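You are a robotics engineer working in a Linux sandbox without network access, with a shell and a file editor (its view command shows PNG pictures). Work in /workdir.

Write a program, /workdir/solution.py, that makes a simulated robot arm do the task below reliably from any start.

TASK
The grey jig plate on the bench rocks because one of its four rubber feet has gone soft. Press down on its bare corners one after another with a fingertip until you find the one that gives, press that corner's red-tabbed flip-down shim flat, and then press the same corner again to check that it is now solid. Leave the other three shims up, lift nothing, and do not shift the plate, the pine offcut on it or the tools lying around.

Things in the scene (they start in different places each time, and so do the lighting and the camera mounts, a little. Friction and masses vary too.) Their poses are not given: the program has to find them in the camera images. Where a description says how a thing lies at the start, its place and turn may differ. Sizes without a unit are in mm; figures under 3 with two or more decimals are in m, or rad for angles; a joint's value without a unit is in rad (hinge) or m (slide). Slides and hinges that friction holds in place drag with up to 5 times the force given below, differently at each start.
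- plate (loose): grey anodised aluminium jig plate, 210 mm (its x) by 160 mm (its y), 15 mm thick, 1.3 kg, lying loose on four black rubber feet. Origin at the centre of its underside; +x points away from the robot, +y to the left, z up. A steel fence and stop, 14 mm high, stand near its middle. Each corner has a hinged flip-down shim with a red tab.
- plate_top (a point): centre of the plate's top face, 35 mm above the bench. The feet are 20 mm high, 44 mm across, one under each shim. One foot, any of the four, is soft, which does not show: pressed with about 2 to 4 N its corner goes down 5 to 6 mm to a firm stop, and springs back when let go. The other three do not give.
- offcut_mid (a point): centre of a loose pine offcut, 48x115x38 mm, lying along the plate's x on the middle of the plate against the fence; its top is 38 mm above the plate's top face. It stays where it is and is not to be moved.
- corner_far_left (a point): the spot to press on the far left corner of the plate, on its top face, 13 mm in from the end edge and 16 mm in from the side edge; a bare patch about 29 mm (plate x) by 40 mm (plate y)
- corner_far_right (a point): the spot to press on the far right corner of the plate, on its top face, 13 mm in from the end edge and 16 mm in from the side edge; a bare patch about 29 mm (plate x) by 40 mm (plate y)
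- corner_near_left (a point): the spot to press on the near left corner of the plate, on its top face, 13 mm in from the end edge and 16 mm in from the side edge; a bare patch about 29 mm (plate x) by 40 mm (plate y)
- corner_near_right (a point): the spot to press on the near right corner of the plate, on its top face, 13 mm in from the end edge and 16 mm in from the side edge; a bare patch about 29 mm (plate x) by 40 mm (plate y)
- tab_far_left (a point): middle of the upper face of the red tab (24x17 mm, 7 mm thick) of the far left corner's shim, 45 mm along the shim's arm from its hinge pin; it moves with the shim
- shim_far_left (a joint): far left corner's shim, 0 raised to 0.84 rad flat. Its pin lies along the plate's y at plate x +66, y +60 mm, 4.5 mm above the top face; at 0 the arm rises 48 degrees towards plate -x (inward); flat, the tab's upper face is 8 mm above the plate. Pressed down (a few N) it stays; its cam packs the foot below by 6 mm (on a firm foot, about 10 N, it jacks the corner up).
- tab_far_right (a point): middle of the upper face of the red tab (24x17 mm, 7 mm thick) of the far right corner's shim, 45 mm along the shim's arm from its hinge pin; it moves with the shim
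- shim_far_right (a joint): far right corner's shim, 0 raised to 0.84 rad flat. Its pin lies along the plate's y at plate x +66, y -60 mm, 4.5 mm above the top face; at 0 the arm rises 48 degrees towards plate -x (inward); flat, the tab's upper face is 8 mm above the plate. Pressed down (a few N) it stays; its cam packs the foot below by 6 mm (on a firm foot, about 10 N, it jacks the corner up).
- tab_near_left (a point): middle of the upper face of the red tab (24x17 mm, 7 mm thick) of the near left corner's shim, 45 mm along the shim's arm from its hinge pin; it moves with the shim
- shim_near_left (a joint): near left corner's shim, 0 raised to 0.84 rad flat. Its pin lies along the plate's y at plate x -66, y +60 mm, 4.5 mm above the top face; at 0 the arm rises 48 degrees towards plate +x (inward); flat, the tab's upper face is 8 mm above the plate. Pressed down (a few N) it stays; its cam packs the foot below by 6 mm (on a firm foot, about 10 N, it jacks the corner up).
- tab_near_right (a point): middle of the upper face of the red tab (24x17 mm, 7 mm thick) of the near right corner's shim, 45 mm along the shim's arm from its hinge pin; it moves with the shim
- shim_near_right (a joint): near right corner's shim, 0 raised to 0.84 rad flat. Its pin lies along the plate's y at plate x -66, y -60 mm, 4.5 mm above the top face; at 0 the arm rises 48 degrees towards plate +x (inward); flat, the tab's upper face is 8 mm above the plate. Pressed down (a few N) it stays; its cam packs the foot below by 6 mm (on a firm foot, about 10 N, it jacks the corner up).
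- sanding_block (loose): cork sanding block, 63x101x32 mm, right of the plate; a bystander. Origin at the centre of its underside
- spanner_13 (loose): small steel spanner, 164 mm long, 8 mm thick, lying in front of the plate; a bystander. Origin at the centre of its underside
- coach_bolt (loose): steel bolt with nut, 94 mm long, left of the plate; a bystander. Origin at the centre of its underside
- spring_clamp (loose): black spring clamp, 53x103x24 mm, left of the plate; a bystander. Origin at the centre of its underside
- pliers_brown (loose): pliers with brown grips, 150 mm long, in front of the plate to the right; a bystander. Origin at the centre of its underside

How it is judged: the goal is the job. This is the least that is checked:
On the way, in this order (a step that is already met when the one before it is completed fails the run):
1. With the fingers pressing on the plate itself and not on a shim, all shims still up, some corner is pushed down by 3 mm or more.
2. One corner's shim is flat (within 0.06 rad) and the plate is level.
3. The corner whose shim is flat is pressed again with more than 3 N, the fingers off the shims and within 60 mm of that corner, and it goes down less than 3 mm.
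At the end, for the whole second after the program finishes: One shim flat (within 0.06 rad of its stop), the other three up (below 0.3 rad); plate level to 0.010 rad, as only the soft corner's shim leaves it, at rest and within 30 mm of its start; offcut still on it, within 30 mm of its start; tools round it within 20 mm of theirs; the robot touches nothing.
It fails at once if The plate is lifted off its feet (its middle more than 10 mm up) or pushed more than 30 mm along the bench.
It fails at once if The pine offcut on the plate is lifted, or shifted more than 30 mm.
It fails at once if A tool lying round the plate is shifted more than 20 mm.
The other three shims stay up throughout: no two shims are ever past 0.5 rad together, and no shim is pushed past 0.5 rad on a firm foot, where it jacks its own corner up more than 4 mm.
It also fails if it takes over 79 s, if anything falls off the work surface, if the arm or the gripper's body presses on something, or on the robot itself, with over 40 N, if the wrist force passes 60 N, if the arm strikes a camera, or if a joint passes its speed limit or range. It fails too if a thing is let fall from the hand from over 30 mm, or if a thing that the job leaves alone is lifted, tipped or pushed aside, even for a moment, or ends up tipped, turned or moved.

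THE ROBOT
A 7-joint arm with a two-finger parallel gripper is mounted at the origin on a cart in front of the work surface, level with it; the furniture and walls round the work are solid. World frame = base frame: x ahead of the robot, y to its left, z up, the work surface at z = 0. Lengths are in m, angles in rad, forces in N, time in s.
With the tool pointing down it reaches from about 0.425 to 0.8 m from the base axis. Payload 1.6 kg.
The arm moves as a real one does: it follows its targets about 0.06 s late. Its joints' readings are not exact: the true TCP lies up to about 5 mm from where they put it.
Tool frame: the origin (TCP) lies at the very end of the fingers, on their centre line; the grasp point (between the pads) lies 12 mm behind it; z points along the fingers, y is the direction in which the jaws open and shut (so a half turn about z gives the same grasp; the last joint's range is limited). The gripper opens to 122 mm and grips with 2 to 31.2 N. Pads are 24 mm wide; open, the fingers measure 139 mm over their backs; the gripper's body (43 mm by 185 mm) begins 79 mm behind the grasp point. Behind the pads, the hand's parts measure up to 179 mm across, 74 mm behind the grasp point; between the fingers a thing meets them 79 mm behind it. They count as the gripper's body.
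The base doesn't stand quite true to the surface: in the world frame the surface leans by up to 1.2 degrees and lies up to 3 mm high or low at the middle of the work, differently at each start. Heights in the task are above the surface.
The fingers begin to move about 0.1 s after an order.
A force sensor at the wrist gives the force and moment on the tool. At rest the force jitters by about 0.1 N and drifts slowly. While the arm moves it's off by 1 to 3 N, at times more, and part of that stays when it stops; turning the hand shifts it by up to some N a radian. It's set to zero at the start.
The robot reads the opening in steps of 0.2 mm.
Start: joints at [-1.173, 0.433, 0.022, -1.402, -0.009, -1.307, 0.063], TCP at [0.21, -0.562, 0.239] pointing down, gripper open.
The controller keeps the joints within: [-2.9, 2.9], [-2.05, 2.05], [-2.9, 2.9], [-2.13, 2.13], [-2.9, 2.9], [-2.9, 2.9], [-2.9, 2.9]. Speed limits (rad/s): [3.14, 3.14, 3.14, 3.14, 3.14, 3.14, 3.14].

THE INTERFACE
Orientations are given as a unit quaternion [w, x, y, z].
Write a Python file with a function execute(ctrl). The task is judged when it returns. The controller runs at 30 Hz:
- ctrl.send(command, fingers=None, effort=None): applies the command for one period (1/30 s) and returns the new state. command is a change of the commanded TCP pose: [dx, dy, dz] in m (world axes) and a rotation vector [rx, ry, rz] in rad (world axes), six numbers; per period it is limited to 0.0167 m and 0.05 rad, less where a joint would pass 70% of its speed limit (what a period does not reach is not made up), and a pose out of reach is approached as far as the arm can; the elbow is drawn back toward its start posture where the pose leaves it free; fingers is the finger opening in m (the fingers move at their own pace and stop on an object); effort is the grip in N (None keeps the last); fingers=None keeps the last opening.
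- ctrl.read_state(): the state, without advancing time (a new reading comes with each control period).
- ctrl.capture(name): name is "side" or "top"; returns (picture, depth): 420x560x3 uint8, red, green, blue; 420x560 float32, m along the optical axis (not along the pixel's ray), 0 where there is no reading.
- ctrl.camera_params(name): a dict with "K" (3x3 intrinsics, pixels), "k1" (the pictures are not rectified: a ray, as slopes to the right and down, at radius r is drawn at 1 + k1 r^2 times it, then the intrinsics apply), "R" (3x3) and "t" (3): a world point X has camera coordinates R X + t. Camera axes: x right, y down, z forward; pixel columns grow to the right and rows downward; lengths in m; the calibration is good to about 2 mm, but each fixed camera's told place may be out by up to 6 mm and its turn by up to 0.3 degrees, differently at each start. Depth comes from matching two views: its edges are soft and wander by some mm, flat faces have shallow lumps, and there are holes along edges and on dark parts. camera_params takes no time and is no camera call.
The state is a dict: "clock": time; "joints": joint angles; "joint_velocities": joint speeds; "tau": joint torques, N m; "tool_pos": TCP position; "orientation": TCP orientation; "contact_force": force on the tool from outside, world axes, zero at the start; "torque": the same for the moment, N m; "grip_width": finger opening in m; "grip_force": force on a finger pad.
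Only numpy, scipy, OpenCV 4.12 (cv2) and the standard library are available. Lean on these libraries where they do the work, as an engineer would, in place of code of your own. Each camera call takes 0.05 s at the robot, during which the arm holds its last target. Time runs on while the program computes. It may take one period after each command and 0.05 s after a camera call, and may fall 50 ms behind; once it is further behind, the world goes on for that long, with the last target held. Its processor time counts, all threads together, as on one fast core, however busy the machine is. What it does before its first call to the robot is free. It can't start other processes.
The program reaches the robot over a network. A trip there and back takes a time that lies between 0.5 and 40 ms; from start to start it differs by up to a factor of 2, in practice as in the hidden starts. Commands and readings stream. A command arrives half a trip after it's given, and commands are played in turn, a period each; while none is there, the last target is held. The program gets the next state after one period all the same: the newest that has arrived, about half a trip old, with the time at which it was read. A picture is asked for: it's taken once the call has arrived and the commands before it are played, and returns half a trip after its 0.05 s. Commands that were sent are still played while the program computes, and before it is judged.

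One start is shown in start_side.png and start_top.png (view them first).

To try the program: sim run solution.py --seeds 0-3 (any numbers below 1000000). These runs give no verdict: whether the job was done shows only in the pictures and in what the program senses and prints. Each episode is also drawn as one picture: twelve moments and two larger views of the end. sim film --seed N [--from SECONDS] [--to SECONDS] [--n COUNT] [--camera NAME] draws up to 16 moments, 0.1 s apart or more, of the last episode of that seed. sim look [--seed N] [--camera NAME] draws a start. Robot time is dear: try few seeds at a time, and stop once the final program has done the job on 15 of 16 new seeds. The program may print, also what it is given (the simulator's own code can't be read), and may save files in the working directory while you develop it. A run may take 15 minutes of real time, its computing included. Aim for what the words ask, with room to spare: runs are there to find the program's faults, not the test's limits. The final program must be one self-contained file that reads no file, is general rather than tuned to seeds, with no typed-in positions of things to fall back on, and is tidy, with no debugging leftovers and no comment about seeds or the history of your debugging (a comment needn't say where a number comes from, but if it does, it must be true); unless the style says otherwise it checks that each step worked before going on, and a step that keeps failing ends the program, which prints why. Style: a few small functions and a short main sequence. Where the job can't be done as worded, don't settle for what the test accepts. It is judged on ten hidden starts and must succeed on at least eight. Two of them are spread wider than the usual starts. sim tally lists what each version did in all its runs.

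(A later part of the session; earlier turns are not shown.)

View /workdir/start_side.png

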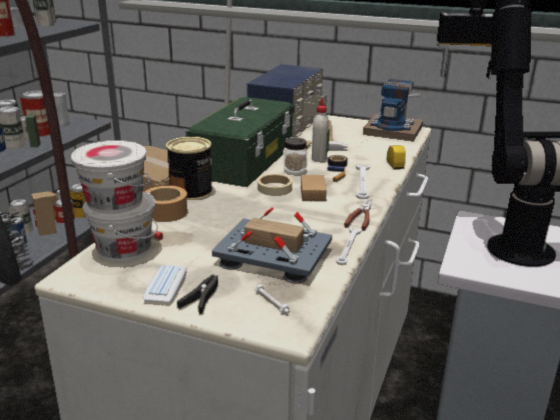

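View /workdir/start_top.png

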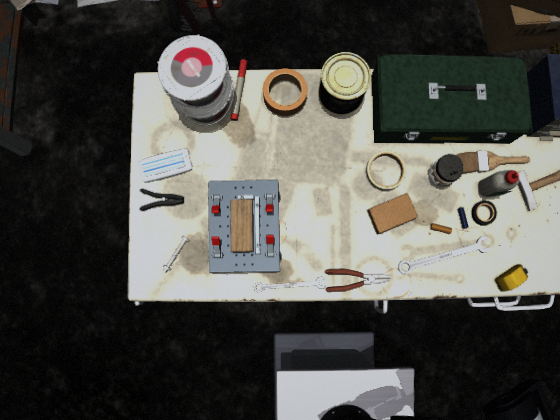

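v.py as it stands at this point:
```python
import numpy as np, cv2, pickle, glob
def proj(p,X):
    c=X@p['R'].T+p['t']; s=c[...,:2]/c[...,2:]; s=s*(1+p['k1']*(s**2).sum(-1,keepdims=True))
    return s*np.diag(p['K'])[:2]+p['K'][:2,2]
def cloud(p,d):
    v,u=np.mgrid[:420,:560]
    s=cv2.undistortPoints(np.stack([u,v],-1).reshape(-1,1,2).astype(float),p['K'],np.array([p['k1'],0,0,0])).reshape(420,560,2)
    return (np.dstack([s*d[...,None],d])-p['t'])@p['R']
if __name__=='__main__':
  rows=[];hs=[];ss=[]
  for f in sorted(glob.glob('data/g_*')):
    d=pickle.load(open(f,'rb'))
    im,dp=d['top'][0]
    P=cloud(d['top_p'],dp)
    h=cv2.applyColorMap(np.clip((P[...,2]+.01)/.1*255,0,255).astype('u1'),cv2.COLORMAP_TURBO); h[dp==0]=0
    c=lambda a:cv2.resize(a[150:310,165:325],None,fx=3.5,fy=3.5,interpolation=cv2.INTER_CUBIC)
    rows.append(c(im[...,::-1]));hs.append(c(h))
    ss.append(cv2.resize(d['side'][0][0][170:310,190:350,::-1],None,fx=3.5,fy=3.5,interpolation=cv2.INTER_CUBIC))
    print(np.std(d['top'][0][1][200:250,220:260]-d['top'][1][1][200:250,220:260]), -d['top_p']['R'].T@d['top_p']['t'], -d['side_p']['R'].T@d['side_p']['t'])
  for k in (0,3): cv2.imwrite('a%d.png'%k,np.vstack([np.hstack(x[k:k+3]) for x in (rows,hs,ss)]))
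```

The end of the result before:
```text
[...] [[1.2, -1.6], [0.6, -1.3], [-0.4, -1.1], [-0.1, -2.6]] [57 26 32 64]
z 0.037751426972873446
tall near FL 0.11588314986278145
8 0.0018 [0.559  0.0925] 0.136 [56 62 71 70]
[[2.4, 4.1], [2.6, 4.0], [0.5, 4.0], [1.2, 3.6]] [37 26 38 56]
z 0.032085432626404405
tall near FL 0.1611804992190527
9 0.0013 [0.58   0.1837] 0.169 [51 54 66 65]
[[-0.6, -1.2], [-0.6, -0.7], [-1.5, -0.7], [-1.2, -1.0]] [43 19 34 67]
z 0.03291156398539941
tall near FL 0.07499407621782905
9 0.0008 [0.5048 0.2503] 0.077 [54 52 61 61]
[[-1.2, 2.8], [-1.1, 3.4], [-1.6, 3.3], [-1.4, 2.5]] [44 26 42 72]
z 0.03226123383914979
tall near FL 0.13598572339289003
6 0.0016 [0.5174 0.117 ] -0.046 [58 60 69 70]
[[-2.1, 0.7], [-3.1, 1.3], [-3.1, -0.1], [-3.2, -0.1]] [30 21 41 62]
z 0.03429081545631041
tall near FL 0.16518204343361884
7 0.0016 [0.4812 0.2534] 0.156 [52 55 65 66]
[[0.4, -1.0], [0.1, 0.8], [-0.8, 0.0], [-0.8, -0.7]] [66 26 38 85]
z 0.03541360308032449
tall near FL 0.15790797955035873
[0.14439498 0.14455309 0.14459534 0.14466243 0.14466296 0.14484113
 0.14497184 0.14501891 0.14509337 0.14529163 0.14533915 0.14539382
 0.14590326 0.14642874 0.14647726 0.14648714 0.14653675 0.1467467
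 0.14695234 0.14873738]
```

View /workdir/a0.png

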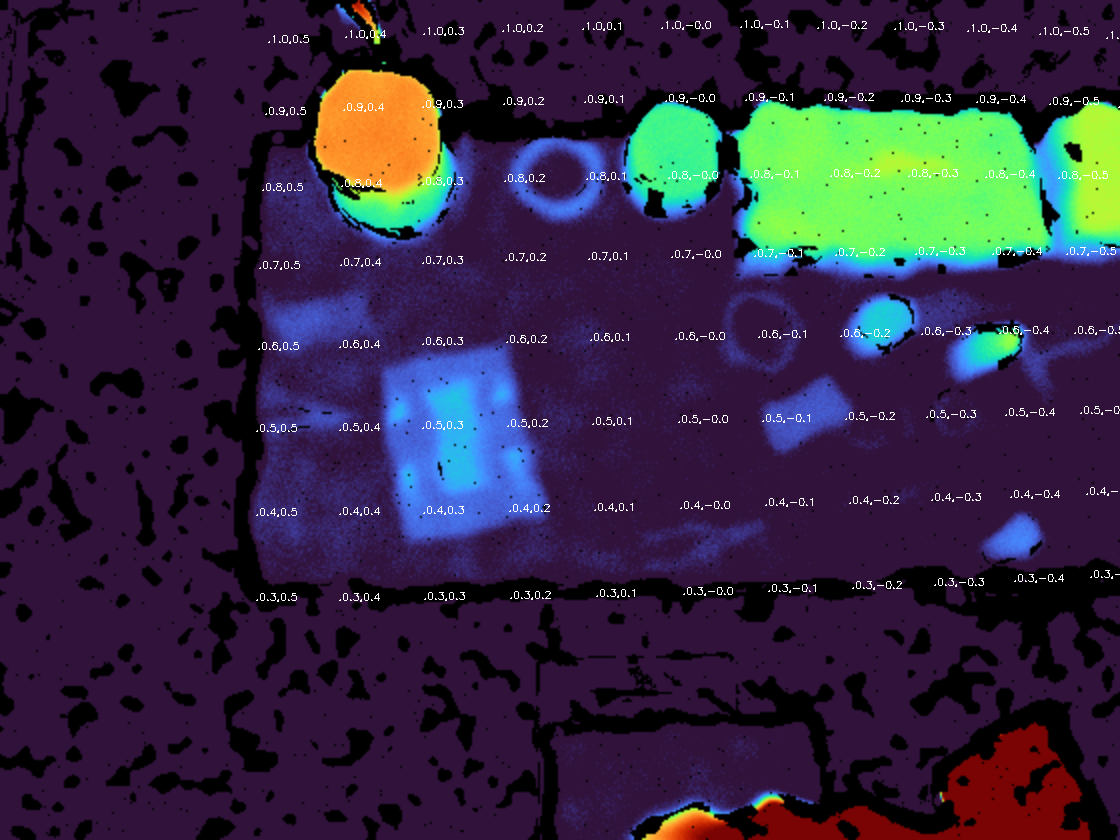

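```bash
cd /workdir; cat > ex.py <<'E'
import numpy as np, cv2, pickle, itertools
from scipy.spatial.transform import Rotation as Rot
S=np.array([[1,1],[1,-1],[-1,-1],[-1,1]])
TAB=np.c_[S*[.0359,.06],np.full(4,.0379)]
def blobs(im):
    f=im.astype(float); r=(f[...,0]-f[...,1:].max(-1))
    m=(r>35)&(r>.45*f[...,0])
    n,l,st,c=cv2.connectedComponentsWithStats(m.astype('u1'))
    return c[1:],st[1:,4]
def execute(ctrl):
    log=[];pics=[];tag=['']
    p=ctrl.camera_params('top')
    st=ctrl.read_state()
    def snap(n): pics.append((n,ctrl.read_state(),ctrl.capture('side'),ctrl.capture('top')))
    snap('start'); im=pics[0][3][0]
    c,a=blobs(im); k=(a>35)&(a<120); c=c[k]
    s=cv2.undistortPoints(c[:,None],p['K'],np.array([p['k1'],0,0,0]))[:,0]
    ray=np.c_[s,np.ones(len(s))]@p['R']; o=-p['R'].T@p['t']; X=o+ray*((.073-o[2])/ray[:,2:])
    best=[]
    for q in itertools.permutations(range(len(X)),4):
        Y=X[list(q),:2]; z=(Y-Y.mean(0))@[1,1j]; t=TAB[:,:2]@[1,1j]; y=np.angle((z*t.conj()).sum())
        if abs(y)<1.5: best.append((np.abs(z-t*np.exp(1j*y)).max(),q,Y.mean(0),y))
    e,q,m,y=min(best,key=lambda b:b[0])
    Rp=Rot.from_euler('z',y); W=lambda *v:Rp.apply(v)+[*m,.035]
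    cur=[st['tool_pos'].copy(),Rot.from_quat(np.roll(st['orientation'],-1))]
    def step(P,R):
        s=ctrl.send(np.r_[P-cur[0],(R*cur[1].inv()).as_rotvec()],fingers=0.,effort=30)
        cur[:]=P,R; log.append((tag[0],P.copy(),s)); return s
    def move(P,R=None,v=.25):
        P0,R0=cur; R=R or R0; w=(R*R0.inv()).as_rotvec()
        n=int(max(np.linalg.norm(P-P0)/v,np.linalg.norm(w)/.8,.3)*45)
        for u in np.arange(1,n+1)/n:
            u=u*u*(3-2*u); step(P0+(P-P0)*u,Rot.from_rotvec(w*u)*R0)
    def hold(n): return np.mean([step(*cur)['contact_force'] for _ in range(n)][-4:],0)
    D=Rp*Rot.from_euler('x',np.pi)
    tag[0]='go'
    move(np.array([.48,-.2,.27]),Rot.from_euler('xz',[np.pi,-.4]))
    move(W(0,0,.12),D); hold(10); snap('mid')
    move(W(0,0,.12),Rot.from_euler('z',-np.pi/2)*D); hold(10); snap('mid90')
    move(W(0,0,.12),D)
    for i,(a,b) in enumerate(S):
        tag[0]='go'
        move(W(a*.097,b*.064,.075)); move(W(a*.097,b*.064,.018)); f0=hold(12); snap('hover%d'%i)
        tag[0]='down%d'%i
        for _ in range(130):
            s=step(cur[0]-[0,0,.01/30],cur[1])
            if s['contact_force'][2]-f0[2]>9: break
        hold(10); snap('press%d'%i)
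        tag[0]='up%d'%i
        for _ in range(45): step(cur[0]+[0,0,.01/30],cur[1])
        tag[0]='go'
        move(W(a*.097,b*.064,.075))
    tag[0]='reach'
    move(np.array([.36,.1,.12]),v=.1); hold(10)
    pickle.dump((log,pics,m,y,p,ctrl.camera_params('side')),open('data/ex.pkl','wb'))
E
sim run ex.py --seeds 4; ls pics
cat > q.py <<'E'
from v import *
log,pics,m,y,pt,ps=pickle.load(open('data/ex.pkl','rb'))
np.set_printoptions(precision=2,suppress=True,linewidth=200)
for i,(t,P,s) in enumerate(log):
    if (t[:2] in('do',) and i%2==0) or (t[:2]=='up' and i%4==0) or i%15==0: print(t,round(s['clock'],2),(P*1e3).round(1),(s['tool_pos']-P)*1e3,round(s['tool_pos'][2]*1e3,2),s['contact_force'],s['joints'] if t in('go','reach') else '')
ims=[]
for n,s,sd,tp in pics[1:]:
    r=[]
    for (im,d),p in((sd,ps),(tp,pt)):
        u=proj(p,s['tool_pos']); x0,y0=int(u[0])-60,int(u[1])-85
        c=cv2.resize(im[y0:y0+120,x0:x0+120,::-1],None,fx=3.5,fy=3.5,interpolation=cv2.INTER_CUBIC)
        cv2.circle(c,tuple(((u-[x0,y0]+.5)*3.5).astype(int).tolist()),2,(0,255,0),-1); cv2.putText(c,n,(5,20),0,.6,(0,255,255)); r.append(c)
    ims.append(np.vstack(r))
cv2.imwrite('a0.png',np.vstack([np.hstack(ims[:4]),np.hstack([ims[k] for k in (5,6,7,9)])]))
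E
python3 q.py
```

View /workdir/a0.png

```text
seed 4: ran (40.77 s, 0.05 s of it while the program computed)
  peaks (forces smoothed over 0.04 s; joint_speed as a share of its limit): {'wrist_N': 13.73, 'joint_speed': 0.26}
seed 4 drawn, picture: /workdir/pics/film_7_4.png
1 run
film_7_4.png
go 0.17 [ 210.8 -562.2  238.1] [-0.13 -0.11  0.13] 238.24 [ 0.18 -0.03  0.05] [-1.18  0.43  0.03 -1.4  -0.01 -1.31  0.06]
go 0.67 [ 238.  -525.5  241.3] [ -8.17 -10.28   0.55] 241.89 [ 0.46 -0.21  0.31] [-1.13  0.39  0.03 -1.45 -0.01 -1.29  0.06]
go 1.17 [ 298.8 -443.7  248.5] [-11.15 -14.25  -0.43] 248.11 [-0.1   0.33  0.03] [-1.    0.3   0.07 -1.56 -0.02 -1.27  0.05]
go 1.67 [ 372.6 -344.5  257.3] [-12.91 -14.16  -0.02] 257.26 [0.13 0.06 0.41] [-0.83  0.23  0.14 -1.64 -0.04 -1.28  0.07]
go 2.17 [ 438.8 -255.4  265.1] [-13.05  -9.26  -1.86] 263.26 [ 0.48 -0.27  0.08] [-0.65  0.21  0.2  -1.65 -0.05 -1.29  0.1 ]
go 2.67 [ 477.  -204.   269.7] [-3.11 -0.16  0.95] 270.61 [ 1.07 -0.03  0.23] [-0.52  0.22  0.23 -1.61 -0.06 -1.31  0.12]
go 3.17 [ 482.7 -177.2  261.7] [ -2.34 -17.8    4.68] 266.42 [ 1.06 -2.15  0.87] [-0.47  0.23  0.2  -1.61 -0.06 -1.3   0.13]
go 3.67 [493.7 -83.9 227.9] [ -2.96 -19.11   5.57] 233.45 [ 0.47 -0.41 -0.73] [-0.31  0.22  0.21 -1.71 -0.05 -1.22  0.21]
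go 4.17 [507.2  30.2 186.5] [ -2.62 -18.38   9.97] 196.47 [ 0.72 -1.7   0.14] [-0.11  0.25  0.25 -1.77 -0.07 -1.12  0.33]
go 4.67 [516.4 108.4 158.1] [-5.16 -1.13  3.34] 161.46 [ 1.42  1.18 -0.6 ] [ 0.07  0.32  0.26 -1.78 -0.1  -1.06  0.41]
go 5.17 [517.4 117.  155. ] [-0.74 -0.93  0.4 ] 155.4 [ 1.38 -0.08 -0.26] [ 0.12  0.34  0.22 -1.76 -0.09 -1.05  0.41]
go 5.82 [517.4 117.  155. ] [-0.51  0.44  0.4 ] 155.4 [ 1.02 -0.52  0.2 ] [ 0.16  0.35  0.16 -1.75 -0.07 -1.05  0.47]
go 6.32 [517.4 117.  155. ] [-0.21  0.73  0.38] 155.38 [ 0.62 -0.55  0.06] [ 0.22  0.36  0.08 -1.73 -0.04 -1.05  0.71]
go 6.82 [517.4 117.  155. ] [-0.14  0.92  0.36] 155.36 [ 0.61  0.24 -0.45] [ 0.29  0.37 -0.   -1.72 -0.   -1.05  1.05]
go 7.32 [517.4 117.  155. ] [-0.16  1.07  0.33] 155.33 [ 0.84 -0.05  0.51] [ 0.35  0.39 -0.08 -1.7   0.03 -1.06  1.41]
go 7.82 [517.4 117.  155. ] [-0.16  1.18  0.31] 155.31 [ 0.49  0.15 -0.17] [ 0.38  0.39 -0.13 -1.7   0.06 -1.06  1.7 ]
go 8.32 [517.4 117.  155. ] [-0.4   1.01  0.33] 155.33 [ 0.23  0.86 -0.11] [ 0.39  0.4  -0.14 -1.69  0.07 -1.06  1.84]
go 8.97 [517.4 117.  155. ] [ 0.9   0.75 -0.61] 154.39 [0.74 0.45 0.06] [ 0.38  0.4  -0.12 -1.69  0.06 -1.06  1.84]
go 9.47 [517.4 117.  155. ] [-0.42  0.23  0.16] 155.16 [0.5  0.38 0.12] [ 0.34  0.39 -0.07 -1.71  0.03 -1.06  1.69]
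go 9.97 [517.4 117.  155. ] [-0.4   0.17  0.22] 155.22 [ 0.21 -0.61  0.09] [ 0.29  0.37 -0.01 -1.72  0.   -1.06  1.39]
go 10.47 [517.4 117.  155. ] [-0.39  0.12  0.26] 155.26 [ 0.63 -0.43 -0.05] [ 0.24  0.36  0.06 -1.73 -0.03 -1.06  1.02]
go 10.97 [517.4 117.  155. ] [-0.39  0.08  0.28] 155.28 [ 1.34 -0.21  0.29] [ 0.2   0.36  0.11 -1.74 -0.05 -1.05  0.67]
go 11.47 [517.4 117.  155. ] [-0.39  0.07  0.3 ] 155.3 [ 1.34 -0.27 -0.08] [ 0.19  0.35  0.13 -1.74 -0.06 -1.05  0.43]
go 11.97 [547.4 134.9 141.5] [-15.53 -12.09   9.21] 150.69 [ 1.02 -0.72  1.01] [ 0.21  0.39  0.11 -1.71 -0.05 -1.05  0.39]
go 12.47 [617.2 176.5 109. ] [-0.44 -5.03  3.44] 112.48 [ 1.79 -0.12 -0.12] [ 0.24  0.59  0.12 -1.48 -0.08 -1.08  0.44]
go 12.97 [617.2 176.5  53. ] [-0.84  4.14  1.55] 54.55 [ 0.72 -0.02 -0.32] [ 0.27  0.66  0.11 -1.51 -0.08 -0.97  0.44]
down0 13.48 [617.2 176.5  52.3] [-0.17  0.41  1.45] 53.78 [ 1.14 -0.06  0.25] 
down0 13.55 [617.2 176.5  51.7] [-0.29  0.23  1.47] 53.14 [ 1.3  -0.27  0.13] 
down0 13.62 [617.2 176.5  51. ] [-0.49  0.19  1.26] 52.26 [ 1.09 -0.02 -0.01] 
down0 13.68 [617.2 176.5  50.3] [-0.51  0.28  1.2 ] 51.53 [1.07 0.16 0.16] 
down0 13.75 [617.2 176.5  49.7] [-0.52  0.32  1.16] 50.83 [ 1.23 -0.35  0.02] 
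down0 13.82 [617.2 176.5  49. ] [-0.51  0.33  1.16] 50.16 [ 1.35 -0.31 -0.08] 
down0 13.88 [617.2 176.5  48.3] [-0.52  0.35  1.15] 49.49 [ 1.26 -0.16  0.04] 
down0 13.95 [617.2 176.5  47.7] [-0.51  0.37  1.17] 48.84 [ 1.27 -0.19  0.04] 
down0 14.02 [617.2 176.5  47. ] [-0.51  0.38  1.18] 48.18 [ 1.22 -0.21  0.34] 
down0 14.08 [617.2 176.5  46.3] [-0.51  0.38  1.18] 47.52 [ 1.51 -0.02  0.09] 
down0 14.12 [617.2 176.5  46. ] [-0.51  0.38  1.18] 47.18 [ 1.42 -0.17  0.05] 
down0 14.15 [617.2 176.5  45.7] [-0.5   0.38  1.19] 46.86 [ 1.37 -0.16  0.17] 
down0 14.22 [617.2 176.5  45. ] [-0.5   0.39  1.19] 46.19 [ 1.25 -0.23  0.04] 
down0 14.28 [617.2 176.5  44.3] [-0.5   0.38  1.19] 45.53 [ 1.2  -0.3  -0.08] 
down0 14.35 [617.2 176.5  43.7] [-0.5   0.39  1.2 ] 44.87 [ 1.15 -0.21  0.04] 
down0 14.42 [617.2 176.5  43. ] [-0.5   0.39  1.21] 44.21 [ 1.39 -0.2   0.1 ] 
down0 14.48 [617.2 176.5  42.3] [-0.5   0.39  1.2 ] 43.53 [ 1.35 -0.3   0.26] 
down0 14.55 [617.2 176.5  41.7] [-0.5   0.38  1.2 ] 42.86 [ 1.25 -0.15  0.2 ] 
down0 14.62 [617.2 176.5  41. ] [-0.49  0.37  1.2 ] 42.2 [ 1.27 -0.25  0.36] 
down0 14.68 [617.2 176.5  40.3] [-0.5   0.38  1.19] 41.53 [ 1.23 -0.1   0.05] 
down0 14.75 [617.2 176.5  39.7] [-0.49  0.38  1.2 ] 40.87 [ 1.31 -0.34  0.05] 
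down0 14.82 [617.2 176.5  39. ] [-0.5   0.38  1.2 ] 40.2 [ 1.24 -0.45  0.03] 
down0 14.88 [617.2 176.5  38.3] [-0.5   0.39  1.19] 39.53 [ 1.38 -0.17 -0.08] 
down0 14.95 [617.2 176.5  37.7] [-0.5   0.36  1.2 ] 38.87 [ 1.19 -0.35  0.09] 
down0 15.02 [617.2 176.5  37. ] [-0.49  0.37  1.2 ] 38.2 [ 1.23 -0.49 -0.04] 
down0 15.08 [617.2 176.5  36.3] [-0.49  0.37  1.2 ] 37.54 [ 1.18 -0.52 -0.02] 
down0 15.12 [617.2 176.5  36. ] [-0.49  0.36  1.2 ] 37.2 [ 1.22 -0.32  0.  ] 
down0 15.15 [617.2 176.5  35.7] [-0.5   0.37  1.2 ] 36.86 [ 1.27 -0.44 -0.13] 
down0 15.22 [617.2 176.5  35. ] [-0.49  0.38  1.2 ] 36.2 [ 1.22 -0.37 -0.03] 
down0 15.28 [617.2 176.5  34.3] [-0.49  0.38  1.2 ] 35.54 [ 1.32 -0.51  0.09] 
down0 15.35 [617.2 176.5  33.7] [-0.5   0.38  1.2 ] 34.87 [ 1.33 -0.64 -0.03] 
down0 15.42 [617.2 176.5  33. ] [-0.49  0.37  1.21] 34.21 [ 1.21 -0.36  0.33] 
down0 15.48 [617.2 176.5  32.3] [-0.46  0.38  1.61] 33.94 [ 0.5  -0.32  2.14] 
down0 15.55 [617.2 176.5  31.7] [-0.44  0.39  2.25] 33.92 [ 0.08 -0.51  3.82] 
down0 15.62 [617.2 176.5  31. ] [-0.44  0.39  2.87] 33.87 [-0.76 -0.64  5.85] 
down0 15.68 [617.2 176.5  30.3] [-0.44  0.38  3.5 ] 33.83 [-1.46 -0.72  7.94] 
down0 15.75 [617.2 176.5  29.7] [-0.43  0.38  4.14] 33.81 [-2.16 -0.59  9.54] 
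down0 15.82 [617.2 176.5  29.7] [-0.43  0.37  4.12] 33.79 [-2.58 -0.79 10.65] 
down0 15.88 [617.2 176.5  29.7] [-0.42  0.37  4.13] 33.8 [-2.61 -0.93 10.72] 
down0 15.95 [617.2 176.5  29.7] [-0.43  0.38  4.13] 33.79 [-2.47 -0.86 10.41] 
down0 16.02 [617.2 176.5  29.7] [-0.43  0.38  4.14] 33.8 [-2.35 -0.82 10.31] 
down0 16.08 [617.2 176.5  29.7] [-0.43  0.38  4.14] 33.81 [-2.3  -0.72 10.24] 
up0 16.26 [617.2 176.5  30. ] [-0.42  0.38  3.81] 33.81 [-2.11 -0.73 10.02] 
up0 16.36 [617.2 176.5  31. ] [-0.43  0.38  2.81] 33.81 [-2.19 -0.69  9.81] 
up0 16.49 [617.2 176.5  32.3] [-0.44  0.39  1.5 ] 33.84 [-1.3  -0.64  9.08] 
up0 16.62 [617.2 176.5  33.7] [-0.45  0.37  0.17] 33.84 [ 0.11 -0.34  8.01] 
up0 16.76 [617.2 176.5  35. ] [-0.47  0.37 -1.14] 33.86 [1.33 0.03 6.9 ] 
up0 16.89 [617.2 176.5  36.3] [-0.47  0.37 -2.47] 33.87 [ 1.34 -0.06  6.72] 
up0 17.02 [617.2 176.5  37.7] [-0.47  0.36 -3.78] 33.89 [ 1.29 -0.07  5.56] 
up0 17.16 [617.2 176.5  39. ] [-0.48  0.37 -5.08] 33.92 [1.9  0.02 3.8 ] 
up0 17.26 [617.2 176.5  40. ] [-1.22  0.21 -6.01] 33.99 [3.46 0.09 0.46] 
up0 17.29 [617.2 176.5  40.3] [-2.38 -0.06 -6.43] 33.91 [2.25 0.21 3.88] 
up0 17.43 [617.2 176.5  41.7] [-3.85 -0.43 -6.7 ] 34.96 [ 1.28 -0.34 -0.28] 
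up0 17.56 [617.2 176.5  43. ] [-3.54 -0.67 -3.96] 39.04 [1.23 0.11 0.21] 
up0 17.69 [617.2 176.5  44.3] [-1.88 -0.1  -1.84] 42.49 [ 1.52 -0.11  0.05] 
go 17.76 [617.2 176.5  45.8] [-1.46  0.05 -2.02] 43.74 [ 1.64 -0.26  0.05] [ 0.31  0.68  0.04 -1.51 -0.03 -0.96  0.4 ]
go 18.26 [617.  170.6 110. ] [1.04 6.22 3.17] 113.17 [ 1.55 -0.44  0.51] [ 0.31  0.6   0.04 -1.45 -0.03 -1.08  0.4 ]
go 18.76 [612.1  64.1 110. ] [ 1.09 15.67  1.57] 111.57 [ 1.07 -0.15  0.31] [ 0.17  0.57  0.02 -1.52 -0.02 -1.05  0.24]
go 19.26 [611.4  48.6  60.7] [ 0.44  4.56 20.54] 81.24 [ 0.52 -0.81 -0.63] [ 0.13  0.59  0.01 -1.57 -0.01 -0.97  0.18]
go 19.76 [611.4  48.6  53. ] [-0.41  2.83  1.42] 54.42 [ 1.07 -0.2  -0.26] [ 0.13  0.62  0.01 -1.59 -0.01 -0.93  0.19]
down1 19.97 [611.4  48.6  52.3] [-0.62  2.62  1.23] 53.56 [ 1.   -0.15  0.15] 
down1 20.03 [611.4  48.6  51.7] [-0.33  2.36  1.5 ] 53.16 [ 1.43 -0.27  0.11] 
down1 20.1 [611.4  48.6  51. ] [-0.19  2.36  1.48] 52.48 [ 1.31 -0.22 -0.02] 
down1 20.17 [611.4  48.6  50.3] [-0.33  2.33  1.39] 51.73 [ 1.38 -0.16  0.3 ] 
down1 20.23 [611.4  48.6  49.7] [-0.45  2.22  1.26] 50.93 [ 1.31 -0.08  0.22] 
down1 20.3 [611.4  48.6  49. ] [-0.51  2.17  1.23] 50.23 [ 1.18 -0.44  0.17] 
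down1 20.37 [611.4  48.6  48.3] [-0.55  2.15  1.21] 49.54 [ 1.28 -0.31  0.12] 
down1 20.4 [611.4  48.6  48. ] [-0.57  2.14  1.2 ] 49.2 [ 1.42 -0.18  0.08] 
down1 20.43 [611.4  48.6  47.7] [-0.56  2.03  1.2 ] 48.87 [ 1.39 -0.1  -0.03] 
down1 20.5 [611.4  48.6  47. ] [-0.55  1.63  1.21] 48.21 [ 1.19 -0.36  0.3 ] 
down1 20.57 [611.4  48.6  46.3] [-0.54  1.25  1.19] 47.52 [ 1.39 -0.39  0.06] 
down1 20.63 [611.4  48.6  45.7] [-0.52  1.02  1.19] 46.85 [ 1.08 -0.25  0.17] 
down1 20.7 [611.4  48.6  45. ] [-0.5   0.79  1.2 ] 46.2 [ 1.19 -0.25  0.02] 
down1 20.77 [611.4  48.6  44.3] [-0.49  0.62  1.19] 45.52 [ 1.13 -0.18 -0.03] 
down1 20.83 [611.4  48.6  43.7] [-0.49  0.28  1.22] 44.89 [ 1.12 -0.37  0.15] 
down1 20.9 [611.4  48.6  43. ] [-0.47  0.03  1.24] 44.24 [ 1.09 -0.45  0.19] 
down1 20.97 [611.4  48.6  42.3] [-0.48  0.05  1.23] 43.57 [ 1.2  -0.31  0.15] 
down1 21.03 [611.4  48.6  41.7] [-0.48  0.09  1.22] 42.89 [ 0.79 -0.1   0.18] 
down1 21.1 [611.4  48.6  41. ] [-0.47  0.03  1.22] 42.22 [ 0.85 -0.14  0.29] 
down1 21.17 [611.4  48.6  40.3] [-0.47  0.07  1.22] 41.56 [ 0.75 -0.18  0.23] 
down1 21.23 [611.4  48.6  39.7] [-0.46  0.08  1.22] 40.89 [ 1.02 -0.22  0.21] 
down1 21.3 [611.4  48.6  39. ] [-0.46  0.05  1.21] 40.21 [ 1.07 -0.29  0.25] 
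down1 21.37 [611.4  48.6  38.3] [-0.47  0.1   1.2 ] 39.53 [ 1.08 -0.08  0.2 ] 
down1 21.4 [611.4  48.6  38. ] [-0.46  0.1   1.21] 39.21 [ 1.06 -0.28  0.04] 
down1 21.43 [611.4  48.6  37.7] [-0.47  0.08  1.2 ] 38.87 [ 1.12 -0.29  0.23] 
down1 21.5 [611.4  48.6  37. ] [-0.45  0.07  1.21] 38.21 [ 0.97 -0.11  0.14] 
down1 21.57 [611.4  48.6  36.3] [-0.46  0.13  1.2 ] 37.53 [ 0.89 -0.11  0.23] 
down1 21.63 [611.4  48.6  35.7] [-0.46  0.09  1.2 ] 36.87 [ 1.15 -0.23  0.16] 
down1 21.7 [611.4  48.6  35. ] [-0.46  0.08  1.2 ] 36.2 [ 1.06 -0.25  0.27] 
down1 21.77 [611.4  48.6  34.3] [-0.45  0.14  1.19] 35.52 [ 1.2  -0.1   0.24] 
down1 21.83 [611.4  48.6  33.7] [-0.45  0.04  1.2 ] 34.86 [ 1.02 -0.03  0.15] 
down1 21.9 [611.4  48.6  33. ] [-0.44 -0.03  1.64] 34.64 [0.63 0.18 1.79] 
down1 21.97 [611.4  48.6  32.3] [-0.43 -0.03  2.14] 34.47 [ 0.02 -0.33  3.86] 
down1 22.03 [611.4  48.6  31.7] [-0.4  -0.06  2.53] 34.2 [-0.1   0.18  4.76] 
down1 22.1 [611.4  48.6  31. ] [-0.34 -0.14  2.62] 33.62 [-0.55 -0.25  5.61] 
down1 22.17 [611.4  48.6  30.3] [-0.25 -0.19  2.66] 32.99 [-0.32 -0.17  5.83] 
down1 22.23 [611.4  48.6  29.7] [-0.2  -0.27  2.77] 32.43 [-0.44 -0.18  6.11] 
down1 22.3 [611.4  48.6  29. ] [-0.14 -0.34  2.89] 31.89 [-0.45 -0.39  6.35] 
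down1 22.37 [611.4  48.6  28.3] [-0.1  -0.41  3.01] 31.34 [-0.18 -0.23  6.6 ] 
down1 22.4 [611.4  48.6  28. ] [-0.08 -0.44  3.05] 31.05 [-0.51 -0.33  6.96] 
down1 22.43 [611.4  48.6  27.7] [-0.05 -0.47  3.11] 30.78 [-0.54 -0.09  6.86] 
down1 22.5 [611.4  48.6  27. ] [-0.   -0.53  3.21] 30.21 [-0.67 -0.34  7.08] 
down1 22.57 [611.4  48.6  26.3] [ 0.04 -0.6   3.31] 29.64 [-0.71 -0.49  7.17] 
down1 22.63 [611.4  48.6  25.7] [ 0.07 -0.64  3.69] 29.35 [-1.35 -0.44  8.92] 
down1 22.7 [611.4  48.6  25.3] [ 0.08 -0.65  3.91] 29.25 [-1.92 -0.3  10.68] 
down1 22.77 [611.4  48.6  25.3] [ 0.1  -0.65  3.89] 29.22 [-2.19 -0.24 11.09] 
down1 22.83 [611.4  48.6  25.3] [ 0.09 -0.64  3.89] 29.22 [-2.2  -0.46 10.96] 
down1 22.9 [611.4  48.6  25.3] [ 0.09 -0.64  3.89] 29.22 [-2.2  -0.3  10.97] 
down1 22.97 [611.4  48.6  25.3] [ 0.09 -0.64  3.9 ] 29.23 [-2.14 -0.37 10.96] 
up1 23.18 [611.4  48.6  25.7] [ 0.09 -0.64  3.56] 29.23 [-2.13 -0.41 10.9 ] 
up1 23.31 [611.4  48.6  27. ] [ 0.1  -0.65  2.24] 29.24 [-2.13 -0.37 10.89] 
up1 23.44 [611.4  48.6  28.3] [ 0.06 -0.64  0.93] 29.26 [-1.23 -0.36 10.29] 
up1 23.54 [611.4  48.6  29.3] [ 0.02 -0.65 -0.05] 29.28 [-0.45 -0.33  9.72] 
up1 23.57 [611.4  48.6  29.7] [ 0.02 -0.65 -0.37] 29.29 [-0.06 -0.4   9.51] 
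up1 23.71 [611.4  48.6  31. ] [-0.02 -0.65 -1.66] 29.34 [ 0.9  -0.31  8.86] 
up1 23.84 [611.4  48.6  32.3] [-0.05 -0.65 -2.98] 29.36 [ 1.5  -0.15  8.48] 
up1 23.98 [611.4  48.6  33.7] [-0.05 -0.65 -4.29] 29.38 [ 1.49 -0.27  8.07] 
up1 24.04 [611.4  48.6  34.3] [-0.05 -0.64 -4.93] 29.41 [ 1.58 -0.13  7.77] 
up1 24.11 [611.4  48.6  35. ] [-0.05 -0.64 -5.53] 29.47 [ 1.55 -0.21  7.16] 
up1 24.24 [611.4  48.6  36.3] [-0.12 -0.54 -5.94] 30.39 [ 1.43 -0.12  6.86] 
up1 24.38 [611.4  48.6  37.7] [-0.21 -0.42 -6.25] 31.42 [ 1.52 -0.04  6.46] 
up1 24.51 [611.4  48.6  39. ] [-0.31 -0.29 -6.49] 32.51 [1.59 0.15 5.85] 
up1 24.54 [611.4  48.6  39.3] [-0.33 -0.26 -6.57] 32.77 [1.51 0.12 5.88] 
up1 24.64 [611.4  48.6  40.3] [-0.4  -0.16 -6.8 ] 33.54 [1.79 0.09 5.39] 
go 25.04 [611.4  48.6 108.8] [ -3.48  -1.05 -18.02] 90.81 [ 1.47 -1.27 -0.12] [ 0.13  0.58  0.   -1.56 -0.01 -1.01  0.18]
go 25.54 [539.9  51.9 110. ] [20.98 -3.36 -0.56] 109.44 [ 1.65 -1.   -0.43] [ 0.15  0.48 -0.01 -1.68  0.   -0.98  0.19]
go 26.04 [428.9  57.  110. ] [12.21 -2.09  1.43] 111.43 [ 1.6  -0.52  0.41] [ 0.24  0.28 -0.05 -1.98  0.01 -0.88  0.23]
go 26.54 [417.6  57.5  60.7] [ 0.97  0.92 17.77] 78.47 [ 1.27 -0.39 -0.35] [ 0.28  0.3  -0.07 -2.08  0.03 -0.76  0.24]
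go 27.04 [417.6  57.5  53. ] [0.13 0.52 1.35] 54.35 [ 1.11 -0.16  0.03] [ 0.29  0.34 -0.09 -2.1   0.04 -0.7   0.22]
down2 27.26 [417.6  57.5  52.3] [-0.29  0.42  1.26] 53.6 [ 1.12 -0.17  0.39] 
down2 27.32 [417.6  57.5  51.7] [-0.47  0.39  1.29] 52.96 [ 1.38 -0.06  0.27] 
down2 27.39 [417.6  57.5  51. ] [-0.58  0.34  1.2 ] 52.2 [ 1.22 -0.16  0.18] 
down2 27.46 [417.6  57.5  50.3] [-0.58  0.35  1.17] 51.5 [ 1.15 -0.2   0.12] 
down2 27.52 [417.6  57.5  49.7] [-0.58  0.35  1.15] 50.82 [ 1.22 -0.29  0.18] 
down2 27.59 [417.6  57.5  49. ] [-0.56  0.34  1.15] 50.15 [ 1.12 -0.31  0.25] 
down2 27.66 [417.6  57.5  48.3] [-0.55  0.35  1.16] 49.49 [ 0.99 -0.34  0.31] 
down2 27.69 [417.6  57.5  48. ] [-0.54  0.35  1.16] 49.16 [ 1.11 -0.41  0.2 ] 
down2 27.73 [417.6  57.5  47.7] [-0.53  0.35  1.18] 48.84 [ 1.18 -0.51  0.16] 
down2 27.79 [417.6  57.5  47. ] [-0.53  0.36  1.18] 48.18 [ 1.26 -0.3  -0.  ] 
down2 27.86 [417.6  57.5  46.3] [-0.52  0.36  1.18] 47.52 [ 1.32 -0.37  0.21] 
down2 27.93 [417.6  57.5  45.7] [-0.51  0.37  1.19] 46.86 [ 1.19 -0.2   0.27] 
down2 27.99 [417.6  57.5  45. ] [-0.51  0.36  1.2 ] 46.2 [ 0.88 -0.43  0.1 ] 
down2 28.06 [417.6  57.5  44.3] [-0.51  0.36  1.2 ] 45.53 [ 1.02 -0.21 -0.04] 
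down2 28.12 [417.6  57.5  43.7] [-0.5   0.37  1.2 ] 44.87 [ 1.15 -0.23 -0.01] 
down2 28.19 [417.6  57.5  43. ] [-0.5   0.37  1.21] 44.21 [ 1.05 -0.24 -0.09] 
down2 28.26 [417.6  57.5  42.3] [-0.5   0.36  1.21] 43.54 [ 1.08 -0.43 -0.11] 
down2 28.32 [417.6  57.5  41.7] [-0.51  0.37  1.2 ] 42.87 [ 1.2  -0.61  0.07] 
down2 28.39 [417.6  57.5  41. ] [-0.51  0.36  1.2 ] 42.2 [ 1.23 -0.53  0.23] 
down2 28.46 [417.6  57.5  40.3] [-0.52  0.36  1.2 ] 41.53 [ 1.28 -0.45  0.12] 
down2 28.52 [417.6  57.5  39.7] [-0.51  0.37  1.2 ] 40.87 [ 1.13 -0.53  0.02] 
down2 28.59 [417.6  57.5  39. ] [-0.51  0.37  1.2 ] 40.2 [ 1.17 -0.29  0.09] 
down2 28.66 [417.6  57.5  38.3] [-0.5   0.37  1.21] 39.54 [ 1.09 -0.42  0.31] 
down2 28.69 [417.6  57.5  38. ] [-0.51  0.37  1.2 ] 39.2 [ 1.07 -0.61  0.34] 
down2 28.73 [417.6  57.5  37.7] [-0.51  0.36  1.2 ] 38.87 [ 1.12 -0.57  0.27] 
down2 28.79 [417.6  57.5  37. ] [-0.5   0.36  1.21] 38.21 [ 1.31 -0.33 -0.06] 
down2 28.86 [417.6  57.5  36.3] [-0.48  0.36  1.41] 37.75 [ 0.59 -0.26  2.19] 
down2 28.93 [417.6  57.5  35.7] [-0.49  0.37  1.98] 37.65 [-0.62 -0.1   6.83] 
down2 28.99 [417.6  57.5  35. ] [-0.5   0.36  2.61] 37.61 [-1.63  0.1  10.56] 
down2 29.06 [417.6  57.5  35. ] [-0.49  0.35  2.57] 37.57 [-2.26  0.08 13.41] 
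down2 29.12 [417.6  57.5  35. ] [-0.48  0.35  2.57] 37.57 [-2.38  0.3  13.34] 
down2 29.19 [417.6  57.5  35. ] [-0.49  0.35  2.56] 37.56 [-2.46  0.16 13.34] 
down2 29.26 [417.6  57.5  35. ] [-0.49  0.36  2.57] 37.57 [-2.45  0.15 13.29] 
down2 29.32 [417.6  57.5  35. ] [-0.49  0.36  2.57] 37.57 [-2.45  0.17 13.29] 
up2 29.61 [417.6  57.5  36.3] [-0.48  0.35  1.24] 37.57 [-2.37  0.05 13.35] 
up2 29.74 [417.6  57.5  37.7] [-0.5   0.36 -0.08] 37.59 [-1.03  0.17 11.48] 
up2 29.84 [417.6  57.5  38.7] [-0.51  0.36 -1.05] 37.61 [0.27 0.1  9.93] 
up2 29.88 [417.6  57.5  39. ] [-0.53  0.36 -1.38] 37.62 [0.77 0.11 9.37] 
up2 30.01 [417.6  57.5  40.3] [-0.52  0.35 -2.69] 37.65 [1.11 0.03 7.29] 
up2 30.14 [417.6  57.5  41.7] [-0.53  0.35 -3.95] 37.72 [ 1.82 -0.02  2.92] 
up2 30.27 [417.6  57.5  43. ] [-4.52 -0.35 -4.57] 38.43 [ 1.17 -0.09 -0.31] 
up2 30.34 [417.6  57.5  43.7] [-5.31 -0.45 -4.08] 39.58 [ 0.58  0.09 -0.42] 
up2 30.41 [417.6  57.5  44.3] [-3.57 -0.25 -3.04] 41.3 [ 1.31 -0.17 -0.46] 
up2 30.54 [417.6  57.5  45.7] [-2.05  0.01 -1.58] 44.08 [ 0.93 -0.26 -0.15] 
up2 30.68 [417.6  57.5  47. ] [-1.24  0.19 -0.82] 46.18 [ 1.22 -0.04 -0.01] 
up2 30.81 [417.6  57.5  48.3] [-0.87  0.28 -0.5 ] 47.83 [ 1.13 -0.39  0.22] 
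up2 30.84 [417.6  57.5  48.7] [-0.81  0.3  -0.46] 48.21 [ 1.05 -0.08  0.13] 
up2 30.94 [417.6  57.5  49.7] [-0.69  0.32 -0.39] 49.28 [ 1.31 -0.4  -0.14] 
go 31.34 [417.6  57.5 106.2] [ -0.42  -0.33 -11.93] 94.24 [ 1.37 -0.19  0.82] [ 0.33  0.28 -0.13 -2.05  0.04 -0.81  0.22]
go 31.84 [421.1 133.9 110. ] [ -0.57 -22.85   3.52] 113.52 [ 1.76 -0.05  0.39] [ 0.42  0.27 -0.1  -2.    0.03 -0.87  0.36]
go 32.34 [423.4 185.4  91.2] [ 1.56  0.56 16.57] 107.76 [ 1.85 -0.29  1.28] [ 0.54  0.32 -0.06 -1.94  0.02 -0.87  0.51]
go 32.84 [423.4 185.4  53. ] [0.54 1.94 1.74] 54.74 [ 0.91 -0.22  0.09] [ 0.54  0.4  -0.06 -2.    0.03 -0.75  0.5 ]
down3 33.23 [423.4 185.4  52.3] [-0.5   1.01  1.2 ] 53.54 [ 1.06 -0.43  0.08] 
down3 33.29 [423.4 185.4  51.7] [-0.49  1.09  1.33] 52.99 [ 1.34 -0.48  0.27] 
down3 33.36 [423.4 185.4  51. ] [-0.66  1.07  1.19] 52.19 [ 1.29 -0.3  -0.01] 
down3 33.42 [423.4 185.4  50.3] [-0.65  1.07  1.13] 51.46 [ 1.36 -0.22 -0.19] 
down3 33.49 [423.4 185.4  49.7] [-0.55  0.72  1.13] 50.8 [ 0.97 -0.07 -0.18] 
down3 33.56 [423.4 185.4  49. ] [-0.43  0.28  1.13] 50.13 [ 1.12 -0.2  -0.03] 
down3 33.62 [423.4 185.4  48.3] [-0.34  0.08  1.15] 49.48 [ 1.08 -0.26 -0.02] 
down3 33.69 [423.4 185.4  47.7] [-0.25 -0.17  1.16] 48.83 [ 1.3  -0.45  0.21] 
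down3 33.76 [423.4 185.4  47. ] [-0.18 -0.35  1.17] 48.17 [ 1.28 -0.31  0.07] 
down3 33.83 [423.4 185.4  46.3] [-0.12 -0.5   1.18] 47.52 [ 1.31 -0.2   0.01] 
down3 33.89 [423.4 185.4  45.7] [-0.07 -0.63  1.2 ] 46.86 [ 1.39 -0.31  0.01] 
down3 33.96 [423.4 185.4  45. ] [-0.1  -0.61  1.2 ] 46.2 [ 1.16 -0.48  0.09] 
down3 33.99 [423.4 185.4  44.7] [-0.16 -0.47  1.2 ] 45.86 [ 1.27 -0.4   0.02] 
down3 34.02 [423.4 185.4  44.3] [-0.19 -0.34  1.2 ] 45.53 [ 1.29 -0.34 -0.15] 
down3 34.09 [423.4 185.4  43.7] [-0.28 -0.15  1.2 ] 44.87 [ 1.25 -0.22 -0.21] 
down3 34.16 [423.4 185.4  43. ] [-0.34  0.02  1.21] 44.21 [ 1.27 -0.41 -0.11] 
down3 34.23 [423.4 185.4  42.3] [-0.41  0.17  1.21] 43.54 [ 1.24 -0.43  0.03] 
down3 34.29 [423.4 185.4  41.7] [-0.45  0.27  1.21] 42.88 [ 1.07 -0.27  0.13] 
down3 34.36 [423.4 185.4  41. ] [-0.49  0.33  1.2 ] 42.2 [ 1.25 -0.33 -0.14] 
down3 34.42 [423.4 185.4  40.3] [-0.51  0.38  1.21] 41.54 [ 0.99 -0.42 -0.13] 
down3 34.49 [423.4 185.4  39.7] [-0.52  0.4   1.2 ] 40.87 [ 1.09 -0.51 -0.02] 
down3 34.56 [423.4 185.4  39. ] [-0.52  0.42  1.22] 40.22 [ 1.12 -0.46 -0.01] 
down3 34.62 [423.4 185.4  38.3] [-0.53  0.42  1.21] 39.54 [ 1.24 -0.3   0.22] 
down3 34.69 [423.4 185.4  37.7] [-0.53  0.41  1.21] 38.87 [ 1.3  -0.3   0.08] 
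down3 34.76 [423.4 185.4  37. ] [-0.52  0.4   1.21] 38.21 [ 1.14 -0.3  -0.25] 
down3 34.83 [423.4 185.4  36.3] [-0.51  0.39  1.2 ] 37.54 [ 1.03 -0.06 -0.29] 
down3 34.89 [423.4 185.4  35.7] [-0.51  0.39  1.34] 37.01 [ 0.87 -0.38  2.27] 
down3 34.96 [423.4 185.4  35. ] [-0.5   0.38  1.94] 36.94 [-0.19 -0.57  5.68] 
down3 34.99 [423.4 185.4  34.7] [-0.51  0.39  2.26] 36.92 [-0.76 -0.69  7.04] 
down3 35.02 [423.4 185.4  34.3] [-0.5   0.4   2.57] 36.91 [-1.27 -0.77  8.47] 
down3 35.09 [423.4 185.4  34. ] [-0.5   0.38  2.86] 36.86 [-2.1  -0.86 11.7 ] 
down3 35.16 [423.4 185.4  34. ] [-0.49  0.39  2.85] 36.85 [-2.44 -0.8  12.55] 
down3 35.23 [423.4 185.4  34. ] [-0.5   0.38  2.84] 36.84 [-2.4  -0.9  12.48] 
down3 35.29 [423.4 185.4  34. ] [-0.5   0.39  2.85] 36.85 [-2.48 -0.93 12.39] 
down3 35.36 [423.4 185.4  34. ] [-0.49  0.38  2.85] 36.85 [-2.31 -0.84 12.14] 
up3 35.64 [423.4 185.4  35. ] [-0.49  0.39  1.85] 36.85 [-2.32 -0.86 11.9 ] 
up3 35.77 [423.4 185.4  36.3] [-0.51  0.38  0.53] 36.86 [-1.41 -0.49 10.76] 
up3 35.91 [423.4 185.4  37.7] [-0.52  0.37 -0.77] 36.9 [ 0.03 -0.12  8.94] 
up3 36.04 [423.4 185.4  39. ] [-0.54  0.37 -2.1 ] 36.9 [1.07 0.22 7.72] 
up3 36.14 [423.4 185.4  40. ] [-0.53  0.36 -3.09] 36.91 [1.01 0.38 7.61] 
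up3 36.17 [423.4 185.4  40.3] [-0.52  0.36 -3.41] 36.92 [1.06 0.28 7.02] 
up3 36.31 [423.4 185.4  41.7] [-0.55  0.36 -4.66] 37.01 [2.48 0.6  2.09] 
up3 36.44 [423.4 185.4  43. ] [-5.18 -2.14 -5.14] 37.86 [-0.09 -1.03  0.58] 
up3 36.58 [423.4 185.4  44.3] [-2.91 -1.06 -3.24] 41.09 [ 1.23 -0.23  0.19] 
up3 36.64 [423.4 185.4  45. ] [-2.24 -0.64 -2.36] 42.64 [ 1.05 -0.2   0.24] 
up3 36.71 [423.4 185.4  45.7] [-1.71 -0.35 -1.68] 43.99 [ 1.05 -0.38 -0.34] 
up3 36.84 [423.4 185.4  47. ] [-1.16  0.02 -0.84] 46.16 [ 1.26 -0.23 -0.14] 
up3 36.98 [423.4 185.4  48.3] [-0.9  0.2 -0.5] 47.83 [ 1.54 -0.26 -0.14] 
go 37.14 [423.4 185.4  57.2] [-1.05  0.24 -7.21] 50.04 [ 1.41 -0.33 -1.08] [ 0.55  0.41 -0.08 -2.    0.04 -0.74  0.49]
reach 37.64 [421.5 182.8 110.3] [1.22 2.9  1.06] 111.37 [ 1.01 -0.42 -0.56] [ 0.55  0.32 -0.08 -1.94  0.03 -0.89  0.5 ]
reach 38.14 [399.6 153.3 113.8] [3.86 6.71 0.05] 113.82 [ 1.13 -0.34  0.26] [ 0.54  0.27 -0.1  -2.    0.03 -0.88  0.47]
reach 38.64 [371.4 115.4 118.2] [3.67 4.92 0.06] 118.25 [ 1.2  -0.47 -0.46] [ 0.53  0.2  -0.15 -2.08  0.03 -0.86  0.41]
reach 39.14 [360. 100. 120.] [-0.38  0.08  0.48] 120.48 [ 1.37 -0.23  0.14] [ 0.58  0.18 -0.24 -2.11  0.05 -0.86  0.35]
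```

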